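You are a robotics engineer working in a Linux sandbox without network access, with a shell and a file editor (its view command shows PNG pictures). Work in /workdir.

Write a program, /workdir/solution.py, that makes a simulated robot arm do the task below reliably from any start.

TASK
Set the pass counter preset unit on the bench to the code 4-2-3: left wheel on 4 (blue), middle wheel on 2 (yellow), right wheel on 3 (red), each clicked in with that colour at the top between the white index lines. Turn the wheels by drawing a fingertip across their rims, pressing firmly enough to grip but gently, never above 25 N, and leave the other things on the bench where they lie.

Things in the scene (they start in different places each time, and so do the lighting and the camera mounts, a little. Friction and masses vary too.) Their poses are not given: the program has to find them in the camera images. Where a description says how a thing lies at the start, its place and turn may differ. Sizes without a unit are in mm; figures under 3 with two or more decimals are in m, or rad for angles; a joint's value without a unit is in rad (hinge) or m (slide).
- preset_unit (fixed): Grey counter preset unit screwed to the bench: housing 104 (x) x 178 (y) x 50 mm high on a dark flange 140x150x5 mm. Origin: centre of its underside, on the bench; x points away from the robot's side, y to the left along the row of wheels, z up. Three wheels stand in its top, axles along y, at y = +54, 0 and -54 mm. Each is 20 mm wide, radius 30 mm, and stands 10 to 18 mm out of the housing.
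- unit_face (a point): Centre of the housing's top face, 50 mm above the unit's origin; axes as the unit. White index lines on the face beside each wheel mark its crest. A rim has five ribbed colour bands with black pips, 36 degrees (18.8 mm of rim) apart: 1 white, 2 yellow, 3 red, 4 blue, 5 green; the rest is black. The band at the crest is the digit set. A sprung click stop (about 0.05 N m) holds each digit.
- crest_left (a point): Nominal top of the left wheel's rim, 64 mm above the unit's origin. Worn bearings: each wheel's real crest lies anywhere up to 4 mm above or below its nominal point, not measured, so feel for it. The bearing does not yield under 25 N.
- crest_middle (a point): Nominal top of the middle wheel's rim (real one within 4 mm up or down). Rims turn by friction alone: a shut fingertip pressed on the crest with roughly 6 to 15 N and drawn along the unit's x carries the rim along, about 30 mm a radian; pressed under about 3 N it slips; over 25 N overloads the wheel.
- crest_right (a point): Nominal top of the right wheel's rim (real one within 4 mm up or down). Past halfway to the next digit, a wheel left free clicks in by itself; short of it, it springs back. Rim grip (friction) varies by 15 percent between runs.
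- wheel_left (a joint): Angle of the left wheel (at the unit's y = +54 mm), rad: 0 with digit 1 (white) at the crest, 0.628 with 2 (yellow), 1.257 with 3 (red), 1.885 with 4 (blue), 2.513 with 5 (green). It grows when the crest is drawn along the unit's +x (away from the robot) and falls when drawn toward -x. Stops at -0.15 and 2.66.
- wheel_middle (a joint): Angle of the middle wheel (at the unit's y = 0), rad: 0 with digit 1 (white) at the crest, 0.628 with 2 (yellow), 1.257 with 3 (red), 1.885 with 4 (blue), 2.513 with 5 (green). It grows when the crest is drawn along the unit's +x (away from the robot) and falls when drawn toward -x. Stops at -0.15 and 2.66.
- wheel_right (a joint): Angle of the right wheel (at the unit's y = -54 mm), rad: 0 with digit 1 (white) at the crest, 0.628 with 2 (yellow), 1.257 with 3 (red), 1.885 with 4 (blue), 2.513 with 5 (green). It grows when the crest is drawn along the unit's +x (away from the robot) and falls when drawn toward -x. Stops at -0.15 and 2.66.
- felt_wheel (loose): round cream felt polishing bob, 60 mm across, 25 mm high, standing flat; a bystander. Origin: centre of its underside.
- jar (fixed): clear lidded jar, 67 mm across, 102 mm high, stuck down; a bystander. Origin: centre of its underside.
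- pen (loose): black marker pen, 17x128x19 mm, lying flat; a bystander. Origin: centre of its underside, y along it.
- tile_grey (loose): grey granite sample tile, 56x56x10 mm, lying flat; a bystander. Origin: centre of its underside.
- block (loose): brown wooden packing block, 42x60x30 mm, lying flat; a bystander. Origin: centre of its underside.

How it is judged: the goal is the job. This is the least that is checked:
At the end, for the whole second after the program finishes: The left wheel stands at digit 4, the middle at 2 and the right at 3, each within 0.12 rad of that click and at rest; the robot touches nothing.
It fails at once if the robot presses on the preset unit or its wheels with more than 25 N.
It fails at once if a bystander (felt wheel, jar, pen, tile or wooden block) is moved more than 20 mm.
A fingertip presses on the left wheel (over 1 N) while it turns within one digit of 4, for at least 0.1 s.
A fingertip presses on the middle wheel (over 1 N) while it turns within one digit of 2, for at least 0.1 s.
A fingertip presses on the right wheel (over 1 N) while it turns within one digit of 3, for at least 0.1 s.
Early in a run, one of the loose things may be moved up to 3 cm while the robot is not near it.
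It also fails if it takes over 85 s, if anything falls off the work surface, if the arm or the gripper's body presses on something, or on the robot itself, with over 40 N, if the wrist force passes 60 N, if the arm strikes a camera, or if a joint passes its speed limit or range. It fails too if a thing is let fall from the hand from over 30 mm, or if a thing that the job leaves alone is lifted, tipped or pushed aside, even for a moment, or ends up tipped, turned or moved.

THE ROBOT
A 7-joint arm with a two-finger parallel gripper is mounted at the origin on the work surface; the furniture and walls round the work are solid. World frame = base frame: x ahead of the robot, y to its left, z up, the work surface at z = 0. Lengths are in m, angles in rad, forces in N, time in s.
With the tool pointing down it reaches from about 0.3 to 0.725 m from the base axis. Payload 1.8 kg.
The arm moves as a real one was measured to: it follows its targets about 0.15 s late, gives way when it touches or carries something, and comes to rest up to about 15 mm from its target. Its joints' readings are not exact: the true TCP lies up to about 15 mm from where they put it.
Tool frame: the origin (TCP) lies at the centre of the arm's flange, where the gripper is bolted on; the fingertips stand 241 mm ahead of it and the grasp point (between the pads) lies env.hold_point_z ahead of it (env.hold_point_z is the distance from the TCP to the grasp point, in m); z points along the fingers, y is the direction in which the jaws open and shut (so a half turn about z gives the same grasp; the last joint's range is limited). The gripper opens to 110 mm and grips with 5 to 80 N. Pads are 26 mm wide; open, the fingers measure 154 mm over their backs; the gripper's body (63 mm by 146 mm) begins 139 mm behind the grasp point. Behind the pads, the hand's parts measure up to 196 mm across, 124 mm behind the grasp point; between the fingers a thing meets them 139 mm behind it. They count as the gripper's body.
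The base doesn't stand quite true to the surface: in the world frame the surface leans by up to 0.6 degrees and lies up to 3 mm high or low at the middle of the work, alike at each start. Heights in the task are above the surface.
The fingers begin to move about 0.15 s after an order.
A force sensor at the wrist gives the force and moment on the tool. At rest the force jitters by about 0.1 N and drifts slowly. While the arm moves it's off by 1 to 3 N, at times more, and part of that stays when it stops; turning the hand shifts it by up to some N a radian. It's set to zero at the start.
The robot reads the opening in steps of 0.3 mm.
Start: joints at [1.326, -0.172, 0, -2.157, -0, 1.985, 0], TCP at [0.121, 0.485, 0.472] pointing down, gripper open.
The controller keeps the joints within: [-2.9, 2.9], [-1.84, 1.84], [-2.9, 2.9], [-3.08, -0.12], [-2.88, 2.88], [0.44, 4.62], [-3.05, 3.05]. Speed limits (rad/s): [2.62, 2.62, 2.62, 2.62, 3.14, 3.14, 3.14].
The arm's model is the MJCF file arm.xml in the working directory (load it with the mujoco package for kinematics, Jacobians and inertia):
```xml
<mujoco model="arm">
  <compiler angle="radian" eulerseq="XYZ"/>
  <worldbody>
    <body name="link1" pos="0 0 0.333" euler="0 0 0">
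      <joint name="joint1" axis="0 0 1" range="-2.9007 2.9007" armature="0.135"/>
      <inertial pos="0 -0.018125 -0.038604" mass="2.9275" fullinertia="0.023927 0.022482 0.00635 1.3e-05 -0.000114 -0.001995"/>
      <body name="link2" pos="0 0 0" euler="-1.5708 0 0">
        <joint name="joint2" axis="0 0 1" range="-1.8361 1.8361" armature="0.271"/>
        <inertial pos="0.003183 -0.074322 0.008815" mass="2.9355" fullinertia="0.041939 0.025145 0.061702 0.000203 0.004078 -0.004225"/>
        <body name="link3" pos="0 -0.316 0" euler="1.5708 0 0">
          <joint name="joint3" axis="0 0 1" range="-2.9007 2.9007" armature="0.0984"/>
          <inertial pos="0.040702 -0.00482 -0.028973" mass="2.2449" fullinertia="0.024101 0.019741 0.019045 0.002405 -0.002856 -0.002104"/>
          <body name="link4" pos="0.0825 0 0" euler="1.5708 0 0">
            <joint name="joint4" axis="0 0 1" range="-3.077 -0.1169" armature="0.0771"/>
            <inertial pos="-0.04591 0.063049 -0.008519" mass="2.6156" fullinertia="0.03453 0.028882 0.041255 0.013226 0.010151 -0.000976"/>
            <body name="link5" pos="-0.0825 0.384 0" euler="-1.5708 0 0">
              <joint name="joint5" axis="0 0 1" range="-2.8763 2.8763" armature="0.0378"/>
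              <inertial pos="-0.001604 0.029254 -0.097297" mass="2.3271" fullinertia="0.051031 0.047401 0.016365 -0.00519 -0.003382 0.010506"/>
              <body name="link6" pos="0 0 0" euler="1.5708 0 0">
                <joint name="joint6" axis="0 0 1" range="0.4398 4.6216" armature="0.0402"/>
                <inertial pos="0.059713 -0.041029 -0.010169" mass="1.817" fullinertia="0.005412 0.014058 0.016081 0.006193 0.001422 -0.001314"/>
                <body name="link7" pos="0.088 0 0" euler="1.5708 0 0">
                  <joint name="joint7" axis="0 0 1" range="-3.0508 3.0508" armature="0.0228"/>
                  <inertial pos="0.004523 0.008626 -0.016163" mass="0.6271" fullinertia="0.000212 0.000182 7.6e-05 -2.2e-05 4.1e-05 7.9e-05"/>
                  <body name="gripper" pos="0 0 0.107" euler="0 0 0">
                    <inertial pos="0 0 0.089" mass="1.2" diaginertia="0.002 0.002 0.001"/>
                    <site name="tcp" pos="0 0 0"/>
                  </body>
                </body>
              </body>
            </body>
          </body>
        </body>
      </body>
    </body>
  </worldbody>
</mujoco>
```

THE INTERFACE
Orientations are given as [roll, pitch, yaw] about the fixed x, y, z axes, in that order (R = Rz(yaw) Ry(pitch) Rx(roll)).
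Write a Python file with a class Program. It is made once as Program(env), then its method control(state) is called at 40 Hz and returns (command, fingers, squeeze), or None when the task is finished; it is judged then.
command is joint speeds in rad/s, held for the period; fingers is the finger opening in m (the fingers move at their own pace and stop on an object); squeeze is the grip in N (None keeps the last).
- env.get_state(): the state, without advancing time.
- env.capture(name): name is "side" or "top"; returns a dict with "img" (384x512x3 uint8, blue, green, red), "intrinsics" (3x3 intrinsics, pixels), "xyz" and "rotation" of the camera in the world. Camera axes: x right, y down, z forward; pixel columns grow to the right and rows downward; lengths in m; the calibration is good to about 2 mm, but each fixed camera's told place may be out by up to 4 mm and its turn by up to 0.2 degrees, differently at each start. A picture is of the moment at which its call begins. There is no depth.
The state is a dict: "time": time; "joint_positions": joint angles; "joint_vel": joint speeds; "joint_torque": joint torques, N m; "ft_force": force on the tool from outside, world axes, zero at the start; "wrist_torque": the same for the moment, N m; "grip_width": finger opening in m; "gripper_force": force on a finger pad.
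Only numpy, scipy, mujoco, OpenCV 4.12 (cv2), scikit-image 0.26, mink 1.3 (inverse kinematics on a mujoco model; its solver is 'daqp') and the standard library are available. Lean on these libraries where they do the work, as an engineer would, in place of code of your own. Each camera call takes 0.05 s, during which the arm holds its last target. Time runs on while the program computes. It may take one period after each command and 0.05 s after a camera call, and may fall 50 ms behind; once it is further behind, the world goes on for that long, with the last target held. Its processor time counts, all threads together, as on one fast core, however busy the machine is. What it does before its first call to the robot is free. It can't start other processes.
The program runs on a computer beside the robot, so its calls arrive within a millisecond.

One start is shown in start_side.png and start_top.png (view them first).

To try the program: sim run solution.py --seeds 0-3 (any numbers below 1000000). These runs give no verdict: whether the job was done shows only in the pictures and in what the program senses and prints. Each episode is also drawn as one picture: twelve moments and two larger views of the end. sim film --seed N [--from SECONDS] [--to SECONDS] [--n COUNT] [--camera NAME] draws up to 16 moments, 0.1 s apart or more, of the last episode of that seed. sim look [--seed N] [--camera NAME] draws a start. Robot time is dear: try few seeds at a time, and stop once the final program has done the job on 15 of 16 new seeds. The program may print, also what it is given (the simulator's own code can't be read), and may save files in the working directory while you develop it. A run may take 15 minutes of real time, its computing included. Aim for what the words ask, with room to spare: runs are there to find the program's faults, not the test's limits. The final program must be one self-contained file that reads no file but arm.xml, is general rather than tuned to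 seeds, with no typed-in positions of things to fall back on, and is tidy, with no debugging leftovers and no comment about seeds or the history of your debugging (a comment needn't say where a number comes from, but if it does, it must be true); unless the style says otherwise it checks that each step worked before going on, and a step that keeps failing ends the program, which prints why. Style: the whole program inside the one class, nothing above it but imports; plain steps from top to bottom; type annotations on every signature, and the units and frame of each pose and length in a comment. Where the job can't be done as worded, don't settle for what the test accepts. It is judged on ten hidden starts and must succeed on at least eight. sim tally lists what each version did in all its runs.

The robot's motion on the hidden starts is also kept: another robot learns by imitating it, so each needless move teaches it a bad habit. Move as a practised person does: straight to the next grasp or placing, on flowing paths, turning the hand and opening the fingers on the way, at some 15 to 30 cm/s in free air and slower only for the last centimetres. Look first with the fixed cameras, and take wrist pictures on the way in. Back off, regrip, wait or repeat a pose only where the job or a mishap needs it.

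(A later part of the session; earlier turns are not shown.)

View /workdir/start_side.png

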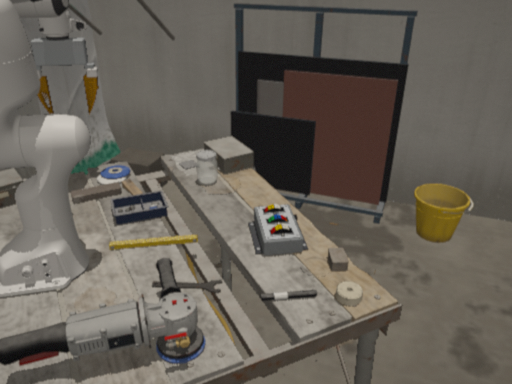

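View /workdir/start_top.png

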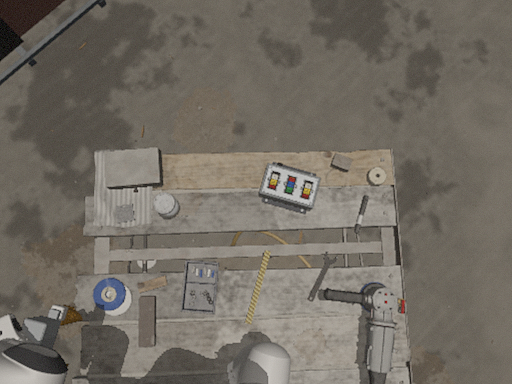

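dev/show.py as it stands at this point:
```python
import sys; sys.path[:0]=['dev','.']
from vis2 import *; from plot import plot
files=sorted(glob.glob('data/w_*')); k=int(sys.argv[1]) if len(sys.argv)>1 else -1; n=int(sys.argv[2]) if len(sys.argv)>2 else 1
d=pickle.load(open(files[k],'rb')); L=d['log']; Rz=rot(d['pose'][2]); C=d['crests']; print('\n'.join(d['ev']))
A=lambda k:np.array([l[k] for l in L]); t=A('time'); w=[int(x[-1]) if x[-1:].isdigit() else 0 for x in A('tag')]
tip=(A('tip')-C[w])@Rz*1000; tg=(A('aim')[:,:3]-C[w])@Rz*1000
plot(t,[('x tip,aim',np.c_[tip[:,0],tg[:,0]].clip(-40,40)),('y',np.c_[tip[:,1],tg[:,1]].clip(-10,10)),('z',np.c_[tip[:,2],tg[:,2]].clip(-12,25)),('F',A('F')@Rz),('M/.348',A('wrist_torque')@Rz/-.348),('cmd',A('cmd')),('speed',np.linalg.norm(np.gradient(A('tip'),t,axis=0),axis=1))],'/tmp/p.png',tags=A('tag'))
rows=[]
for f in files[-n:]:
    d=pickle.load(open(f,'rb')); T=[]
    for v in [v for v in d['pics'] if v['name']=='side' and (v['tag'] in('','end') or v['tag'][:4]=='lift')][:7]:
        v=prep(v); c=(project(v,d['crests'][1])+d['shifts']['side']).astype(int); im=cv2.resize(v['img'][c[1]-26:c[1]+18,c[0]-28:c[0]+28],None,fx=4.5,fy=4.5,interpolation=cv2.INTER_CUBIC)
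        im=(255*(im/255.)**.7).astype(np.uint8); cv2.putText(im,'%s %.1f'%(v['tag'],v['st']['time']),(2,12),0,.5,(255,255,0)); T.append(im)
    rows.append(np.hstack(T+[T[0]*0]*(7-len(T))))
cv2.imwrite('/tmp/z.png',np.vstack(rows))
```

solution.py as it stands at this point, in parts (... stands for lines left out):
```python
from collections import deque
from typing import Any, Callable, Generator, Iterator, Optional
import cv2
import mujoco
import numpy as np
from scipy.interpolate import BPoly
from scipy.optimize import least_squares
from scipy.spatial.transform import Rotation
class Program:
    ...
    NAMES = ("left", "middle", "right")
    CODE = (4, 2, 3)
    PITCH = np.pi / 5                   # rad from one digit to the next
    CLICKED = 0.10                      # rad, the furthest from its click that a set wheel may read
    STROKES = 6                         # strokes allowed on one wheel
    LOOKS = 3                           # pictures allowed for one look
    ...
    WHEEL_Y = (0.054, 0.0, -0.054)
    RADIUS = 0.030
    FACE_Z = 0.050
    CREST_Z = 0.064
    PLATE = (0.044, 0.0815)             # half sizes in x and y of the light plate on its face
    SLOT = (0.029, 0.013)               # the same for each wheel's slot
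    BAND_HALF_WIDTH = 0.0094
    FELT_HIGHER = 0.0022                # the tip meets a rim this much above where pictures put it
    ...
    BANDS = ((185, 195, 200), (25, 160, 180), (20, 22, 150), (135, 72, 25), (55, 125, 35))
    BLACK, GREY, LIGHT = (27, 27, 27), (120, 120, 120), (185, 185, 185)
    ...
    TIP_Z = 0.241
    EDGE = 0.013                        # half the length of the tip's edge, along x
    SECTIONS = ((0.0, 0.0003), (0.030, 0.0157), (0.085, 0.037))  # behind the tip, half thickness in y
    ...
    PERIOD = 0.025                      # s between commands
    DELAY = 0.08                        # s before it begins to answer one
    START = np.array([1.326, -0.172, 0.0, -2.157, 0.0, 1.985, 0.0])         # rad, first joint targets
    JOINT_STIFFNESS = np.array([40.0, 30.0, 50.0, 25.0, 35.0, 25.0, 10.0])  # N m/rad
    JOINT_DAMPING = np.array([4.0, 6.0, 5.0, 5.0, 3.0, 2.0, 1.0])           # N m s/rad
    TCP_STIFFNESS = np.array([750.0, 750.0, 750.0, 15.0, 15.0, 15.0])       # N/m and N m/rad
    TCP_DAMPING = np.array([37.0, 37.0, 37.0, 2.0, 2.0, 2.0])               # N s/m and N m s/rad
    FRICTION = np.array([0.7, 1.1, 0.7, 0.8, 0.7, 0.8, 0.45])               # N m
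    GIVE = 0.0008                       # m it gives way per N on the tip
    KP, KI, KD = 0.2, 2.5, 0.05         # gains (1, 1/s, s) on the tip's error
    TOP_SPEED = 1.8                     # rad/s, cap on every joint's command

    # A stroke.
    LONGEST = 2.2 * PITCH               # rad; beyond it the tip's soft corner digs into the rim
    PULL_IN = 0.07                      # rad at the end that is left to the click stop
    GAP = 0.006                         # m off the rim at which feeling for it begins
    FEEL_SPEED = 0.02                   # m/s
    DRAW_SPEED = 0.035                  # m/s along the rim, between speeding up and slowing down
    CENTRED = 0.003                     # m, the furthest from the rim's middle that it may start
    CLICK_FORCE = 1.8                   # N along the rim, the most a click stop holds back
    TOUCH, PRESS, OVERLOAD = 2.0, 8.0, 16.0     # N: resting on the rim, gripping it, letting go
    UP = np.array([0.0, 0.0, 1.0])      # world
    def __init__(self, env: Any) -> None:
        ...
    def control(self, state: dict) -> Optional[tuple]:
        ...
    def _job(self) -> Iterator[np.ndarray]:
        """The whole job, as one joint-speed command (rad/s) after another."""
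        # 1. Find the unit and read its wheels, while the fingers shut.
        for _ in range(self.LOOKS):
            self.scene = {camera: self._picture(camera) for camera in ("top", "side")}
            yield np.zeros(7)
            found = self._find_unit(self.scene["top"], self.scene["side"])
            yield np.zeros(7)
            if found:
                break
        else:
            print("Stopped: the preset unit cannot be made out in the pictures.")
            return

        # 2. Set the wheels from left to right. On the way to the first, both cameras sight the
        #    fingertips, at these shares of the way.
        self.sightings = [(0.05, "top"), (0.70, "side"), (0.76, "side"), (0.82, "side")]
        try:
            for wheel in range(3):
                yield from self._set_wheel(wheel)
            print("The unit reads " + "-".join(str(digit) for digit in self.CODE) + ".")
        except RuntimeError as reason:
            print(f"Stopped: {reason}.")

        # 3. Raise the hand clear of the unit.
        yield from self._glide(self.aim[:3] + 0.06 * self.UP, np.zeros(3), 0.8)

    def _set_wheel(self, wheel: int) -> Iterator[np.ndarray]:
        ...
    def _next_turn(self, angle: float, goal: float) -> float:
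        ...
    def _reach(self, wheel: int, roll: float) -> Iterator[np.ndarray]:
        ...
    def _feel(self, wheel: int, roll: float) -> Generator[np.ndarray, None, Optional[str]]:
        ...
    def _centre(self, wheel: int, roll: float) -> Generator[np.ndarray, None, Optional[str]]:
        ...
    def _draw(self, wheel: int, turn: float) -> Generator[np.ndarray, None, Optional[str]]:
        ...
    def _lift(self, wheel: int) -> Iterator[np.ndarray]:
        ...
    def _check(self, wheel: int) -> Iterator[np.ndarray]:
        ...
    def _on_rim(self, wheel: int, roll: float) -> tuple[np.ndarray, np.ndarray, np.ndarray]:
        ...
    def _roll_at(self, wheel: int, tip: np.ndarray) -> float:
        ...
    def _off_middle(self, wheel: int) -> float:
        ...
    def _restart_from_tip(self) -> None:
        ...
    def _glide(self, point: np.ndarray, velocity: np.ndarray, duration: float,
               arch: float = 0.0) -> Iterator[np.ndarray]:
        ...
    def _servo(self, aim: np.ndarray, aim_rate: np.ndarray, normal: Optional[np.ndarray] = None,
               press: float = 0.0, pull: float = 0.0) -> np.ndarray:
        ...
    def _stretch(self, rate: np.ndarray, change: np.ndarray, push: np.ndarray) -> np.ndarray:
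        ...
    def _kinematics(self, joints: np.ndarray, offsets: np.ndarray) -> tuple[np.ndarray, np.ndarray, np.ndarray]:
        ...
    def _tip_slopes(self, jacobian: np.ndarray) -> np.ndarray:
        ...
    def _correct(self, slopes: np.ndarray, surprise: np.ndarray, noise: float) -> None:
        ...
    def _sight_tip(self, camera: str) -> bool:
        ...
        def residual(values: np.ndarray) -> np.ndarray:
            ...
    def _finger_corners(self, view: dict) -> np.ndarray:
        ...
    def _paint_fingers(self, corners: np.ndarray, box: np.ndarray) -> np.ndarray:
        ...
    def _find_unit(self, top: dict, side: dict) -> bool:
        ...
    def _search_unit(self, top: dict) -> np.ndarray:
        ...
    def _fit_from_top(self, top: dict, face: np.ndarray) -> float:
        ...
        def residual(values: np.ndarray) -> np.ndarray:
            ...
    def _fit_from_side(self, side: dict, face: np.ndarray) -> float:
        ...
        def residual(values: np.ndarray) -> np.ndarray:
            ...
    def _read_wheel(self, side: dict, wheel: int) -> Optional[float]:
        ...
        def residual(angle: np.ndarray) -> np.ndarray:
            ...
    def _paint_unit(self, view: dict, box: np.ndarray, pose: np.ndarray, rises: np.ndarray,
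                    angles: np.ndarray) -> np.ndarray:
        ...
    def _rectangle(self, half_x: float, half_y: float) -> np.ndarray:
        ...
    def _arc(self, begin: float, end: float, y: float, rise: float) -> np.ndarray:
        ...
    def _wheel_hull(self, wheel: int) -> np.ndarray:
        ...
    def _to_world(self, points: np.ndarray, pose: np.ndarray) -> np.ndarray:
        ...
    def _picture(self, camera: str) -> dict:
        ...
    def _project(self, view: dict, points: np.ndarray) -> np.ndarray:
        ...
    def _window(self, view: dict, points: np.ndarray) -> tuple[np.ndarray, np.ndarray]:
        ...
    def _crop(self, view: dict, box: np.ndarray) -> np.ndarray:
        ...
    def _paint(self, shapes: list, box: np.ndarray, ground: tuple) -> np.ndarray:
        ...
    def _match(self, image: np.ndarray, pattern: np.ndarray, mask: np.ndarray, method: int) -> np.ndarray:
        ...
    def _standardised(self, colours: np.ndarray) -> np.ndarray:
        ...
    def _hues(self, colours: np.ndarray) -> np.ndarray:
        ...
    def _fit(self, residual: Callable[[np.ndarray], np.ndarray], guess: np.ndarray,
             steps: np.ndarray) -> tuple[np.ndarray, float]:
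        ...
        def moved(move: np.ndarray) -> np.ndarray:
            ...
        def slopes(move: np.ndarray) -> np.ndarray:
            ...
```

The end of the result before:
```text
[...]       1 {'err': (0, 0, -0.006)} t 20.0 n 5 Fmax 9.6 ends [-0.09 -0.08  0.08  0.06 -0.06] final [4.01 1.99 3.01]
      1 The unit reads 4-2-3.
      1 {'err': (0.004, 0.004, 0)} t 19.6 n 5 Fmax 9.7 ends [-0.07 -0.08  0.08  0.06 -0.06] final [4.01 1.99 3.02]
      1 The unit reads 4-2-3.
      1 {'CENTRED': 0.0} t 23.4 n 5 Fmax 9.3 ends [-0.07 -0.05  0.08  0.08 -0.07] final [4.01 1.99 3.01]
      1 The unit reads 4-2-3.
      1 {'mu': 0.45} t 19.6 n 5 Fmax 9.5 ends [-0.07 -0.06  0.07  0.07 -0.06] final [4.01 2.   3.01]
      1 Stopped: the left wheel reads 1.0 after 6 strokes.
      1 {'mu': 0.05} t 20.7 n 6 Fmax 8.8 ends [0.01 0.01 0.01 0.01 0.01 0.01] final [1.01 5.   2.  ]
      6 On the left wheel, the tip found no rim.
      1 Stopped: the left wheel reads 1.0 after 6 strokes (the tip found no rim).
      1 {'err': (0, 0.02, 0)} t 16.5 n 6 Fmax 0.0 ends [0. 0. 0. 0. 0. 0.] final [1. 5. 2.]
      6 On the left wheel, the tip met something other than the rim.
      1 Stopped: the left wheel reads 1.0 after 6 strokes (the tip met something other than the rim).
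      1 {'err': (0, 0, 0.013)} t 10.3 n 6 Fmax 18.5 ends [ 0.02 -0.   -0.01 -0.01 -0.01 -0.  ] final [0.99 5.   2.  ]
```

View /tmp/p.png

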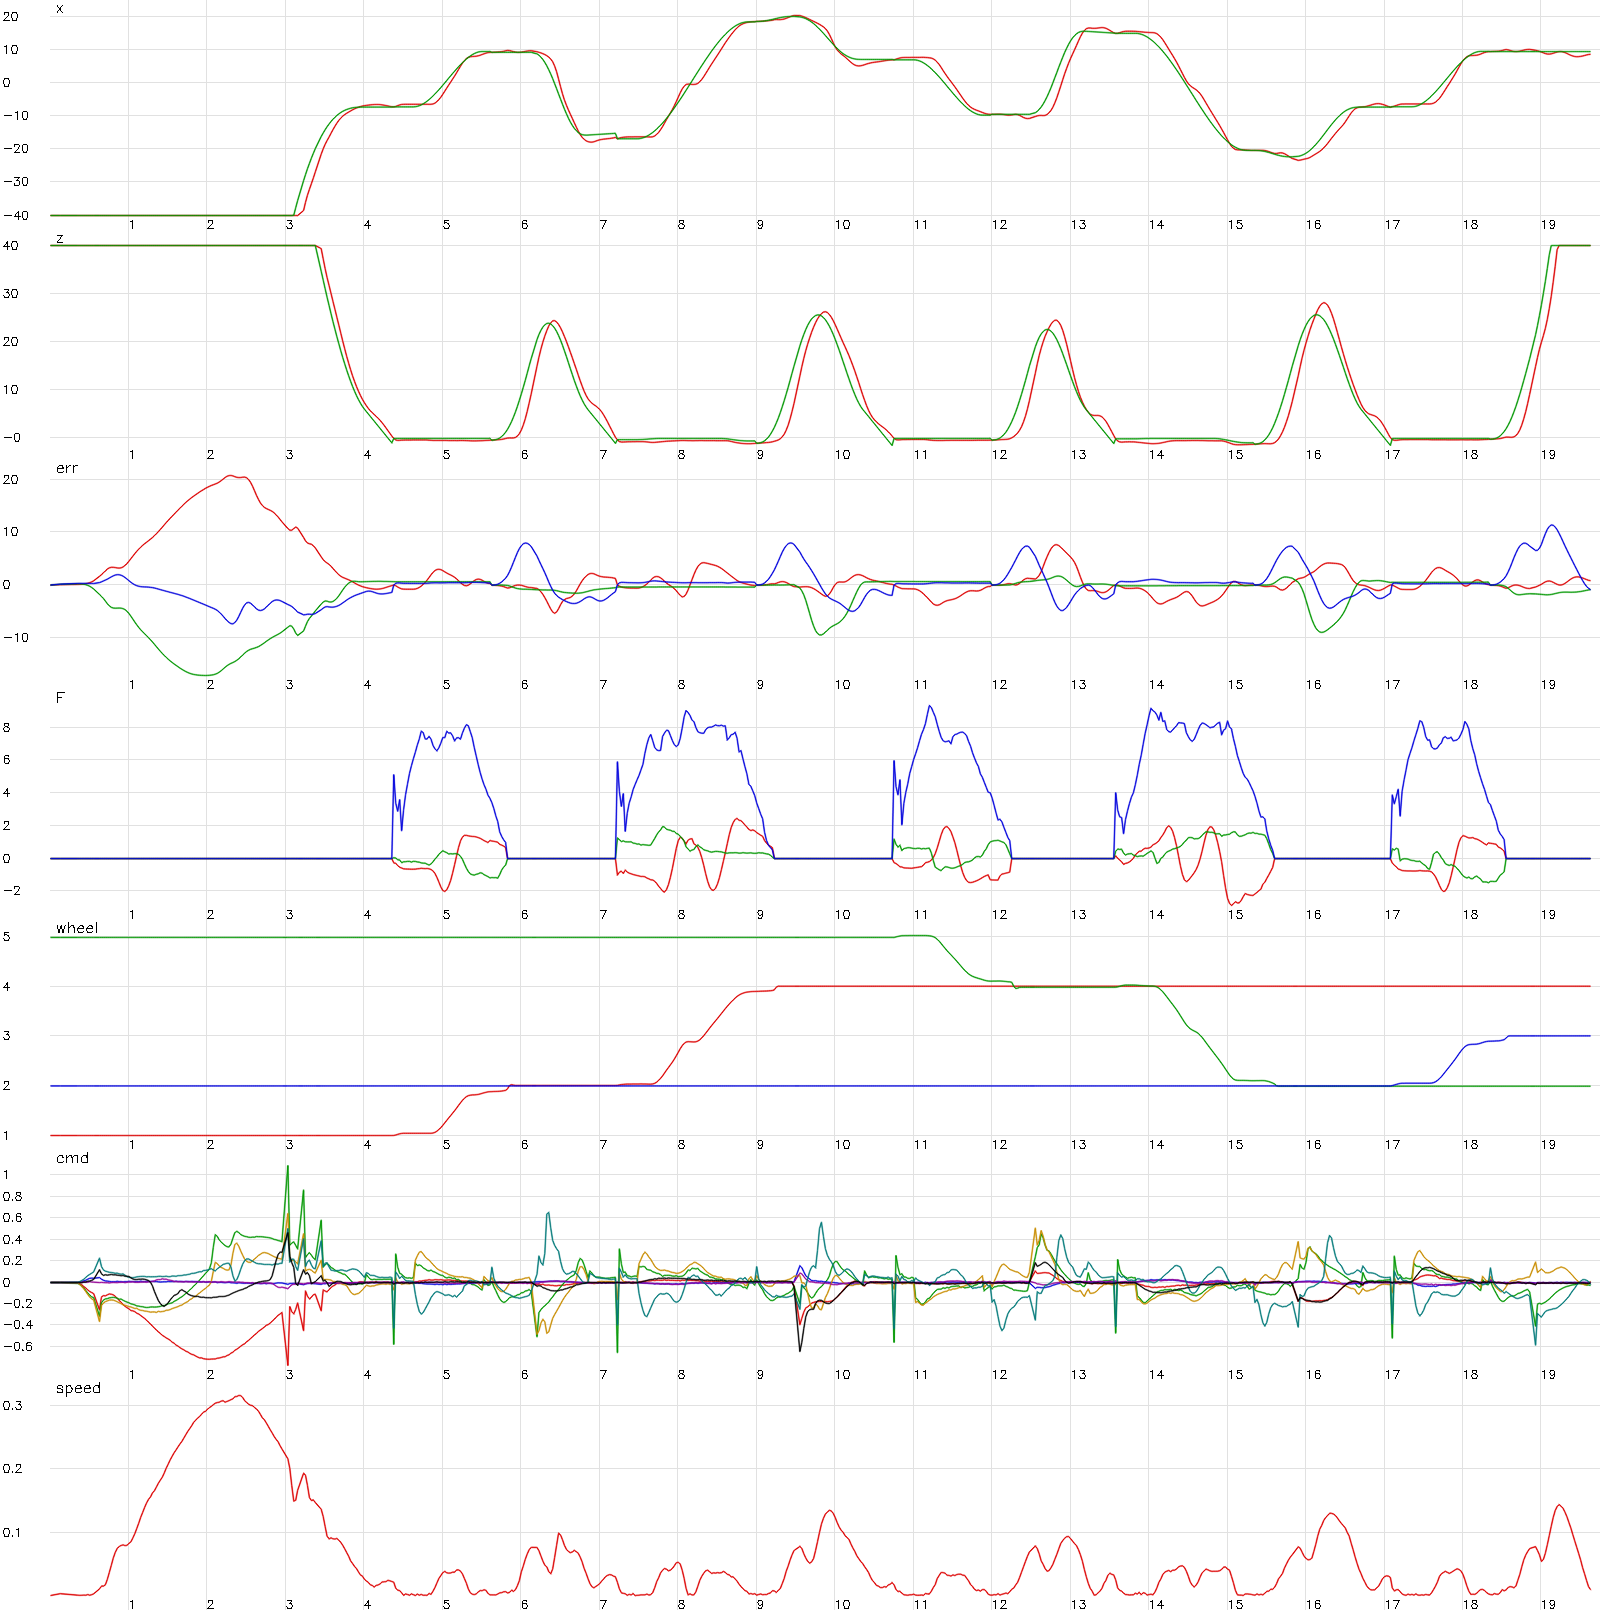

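```bash
cd /workdir; sed -i 's/PULL_IN = 0.07 /PULL_IN = 0.04 /; s/(0.70, "side"), (0.76, "side"), (0.82, "side")/(0.73, "side"), (0.78, "side"), (0.83, "side")/' solution.py; mv data/w_* data/old/; cat solution.py dev/wrap.py > dev/run_w.py; for s in 0 4-5 7; do sim run dev/run_w.py --seeds $s | grep -v -e printed -e drawn; done; python dev/show.py -4 4 >/dev/null; python dev/xz.py w 4
```

View /tmp/p.png

View /tmp/g.png

```text
seed 0: ran (18.06 s, 0.18 s of it while the program computed)
  peaks (forces smoothed over 0.04 s; joint_speed as a share of its limit): {'wrist_N': 9.39, 'joint_speed': 0.26}
    unit [0.57 0.04 0.  ] digits [2.   5.   2.01] rise [-0.1  -0.94  2.08]
     sight top True t 0.63 offset [-3.93 -0.81 -1.36] mis 0.12
     sight side True t 3.01 offset [-4.13  3.28 -2.63] mis 0.04
     sight side True t 3.18 offset [-3.95  3.41 -2.62] mis 0.03
     sight side True t 3.36 offset [-3.76  3.54 -2.43] mis 0.04
     touch 0 corr [ 0.13  0.4  -0.23] at [-15.03   0.3   -0.04] None
     draw 0 asked 1.94 rolled 1.92 F med 7.0 max 10.3 None
     read 0 t 6.58 err 0.009 mis 0.32
     touch 1 corr [-0.03 -0.1   0.06] at [ 6.8  -0.61 -0.07] None
     draw 1 asked -0.94 rolled -0.85 F med 6.6 max 8.3 None
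     read 1 t 9.58 err 1.260 mis 0.33
     touch 1 corr [ 0.   -0.03  0.03] at [15.83 -0.38 -0.2 ] None
     draw 1 asked -1.94 rolled -1.92 F med 6.8 max 9.4 None
     read 1 t 12.96 err -0.006 mis 0.21
     touch 2 corr [ 0.07  0.13 -0.06] at [-7.04 -0.48  0.19] None
     draw 2 asked 0.92 rolled 0.96 F med 6.7 max 8.8 None
     read 2 t 15.93 err 0.028 mis 0.27
    The unit reads 4-2-3.
1 run
seed 4: ran (15.02 s, 0.2 s of it while the program computed)
  peaks (forces smoothed over 0.04 s; joint_speed as a share of its limit): {'wrist_N': 10.42, 'joint_speed': 0.28}
    unit [ 0.48  0.04 -0.15] digits [1.91 4.01 1.95] rise [-3.33  1.78 -0.46]
     sight top True t 0.62 offset [-9.19 -0.71 -1.97] mis 0.14
     sight side True t 2.83 offset [-9.75  6.32 -1.57] mis 0.08
     sight side True t 3.00 offset [-9.95  7.01 -1.76] mis 0.06
     sight side True t 3.17 offset [-9.93  7.33 -2.03] mis 0.06
     touch 0 corr [-0.09 -0.7   0.43] at [-16.28  -0.73  -0.25] None
     draw 0 asked 2.02 rolled 1.99 F med 6.7 max 11.4 None
     read 0 t 6.42 err -0.031 mis 0.38
     touch 1 corr [ 0.01  0.61 -0.41] at [15.57 -0.08  0.34] None
     draw 1 asked -1.94 rolled -1.92 F med 6.9 max 9.5 None
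     read 1 t 9.88 err -0.010 mis 0.28
     touch 2 corr [ 0.05  0.15 -0.08] at [-7.58 -0.71  0.16] None
     draw 2 asked 0.99 rolled 0.98 F med 7.1 max 9.2 None
     read 2 t 12.90 err -0.003 mis 0.23
    The unit reads 4-2-3.
seed 5: ran (18.81 s, 0.18 s of it while the program computed)
  peaks (forces smoothed over 0.04 s; joint_speed as a share of its limit): {'wrist_N': 9.32, 'joint_speed': 0.26}
    unit [ 0.62  0.02 -0.07] digits [0.96 3.95 1.4 ] rise [-5.05 -5.71  2.41]
     sight top True t 0.63 offset [-7.08 -1.31 -2.37] mis 0.14
     sight side True t 3.23 offset [-6.92  7.06 -3.95] mis 0.08
     sight side True t 3.41 offset [-6.83  7.56 -3.96] mis 0.06
     sight side True t 3.61 offset [-6.63  7.88 -3.9 ] mis 0.06
     touch 0 corr [-0.41 -1.44  0.8 ] at [-7.6  -2.07 -0.1 ] None
     draw 0 asked 0.98 rolled 0.99 F med 6.3 max 8.8 None
     read 0 t 6.43 err -1.257 mis 0.21
     touch 0 corr [-0.32 -0.87  0.43] at [-17.36  -1.27  -0.79] None
     draw 0 asked 1.94 rolled 1.93 F med 7.2 max 9.4 None
     read 0 t 9.86 err 0.008 mis 0.29
     touch 1 corr [ 0.03  0.42 -0.34] at [14.75  0.23  0.65] None
     draw 1 asked -1.88 rolled -1.90 F med 6.5 max 10.4 None
     read 1 t 13.31 err 0.008 mis 0.22
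     touch 2 corr [ 0.11  0.26 -0.13] at [-11.95  -0.62   0.42] None
     draw 2 asked 1.54 rolled 1.60 F med 6.7 max 9.2 None
     read 2 t 16.66 err 0.028 mis 0.23
    The unit reads 4-2-3.
2 run
seed 7: ran (21.64 s, 0.17 s of it while the program computed)
  peaks (forces smoothed over 0.04 s; joint_speed as a share of its limit): {'wrist_N': 9.71, 'joint_speed': 0.28}
    unit [ 0.55 -0.01 -0.41] digits [1.03 4.97 0.98] rise [ 0.41  0.65 -1.8 ]
     sight top True t 0.64 offset [-7.32 -1.62 -2.62] mis 0.15
     sight side True t 3.14 offset [-4.95  5.07 -3.1 ] mis 0.06
     sight side True t 3.32 offset [-4.85  5.5  -3.15] mis 0.06
     sight side True t 3.52 offset [-4.52  6.33 -2.79] mis 0.08
     touch 0 corr [-0.11  1.43 -0.76] at [-6.61  1.03  0.11] None
     draw 0 asked 0.91 rolled 0.96 F med 7.0 max 8.6 None
     read 0 t 6.19 err -1.257 mis 0.27
     touch 0 corr [-0.   -0.37  0.2 ] at [-16.51  -0.94  -0.44] None
     draw 0 asked 1.94 rolled 1.93 F med 7.0 max 10.4 None
     read 0 t 9.59 err 0.000 mis 0.37
     touch 1 corr [-0.    0.06 -0.03] at [ 6.6  -0.93  0.06] None
     draw 1 asked -0.91 rolled -0.88 F med 6.8 max 8.5 None
     read 1 t 12.54 err 1.238 mis 0.24
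     touch 1 corr [ 0.06 -0.32  0.17] at [15.41 -0.29 -0.6 ] None
     draw 1 asked -1.91 rolled -1.90 F med 7.2 max 10.0 None
     read 1 t 15.94 err -0.026 mis 0.25
     touch 2 corr [ 0.02  0.06 -0.02] at [-16.1   -0.27  -0.08] None
     draw 2 asked 1.95 rolled 1.94 F med 6.7 max 9.7 None
     read 2 t 19.49 err -0.020 mis 0.19
    The unit reads 4-2-3.
1 run
```

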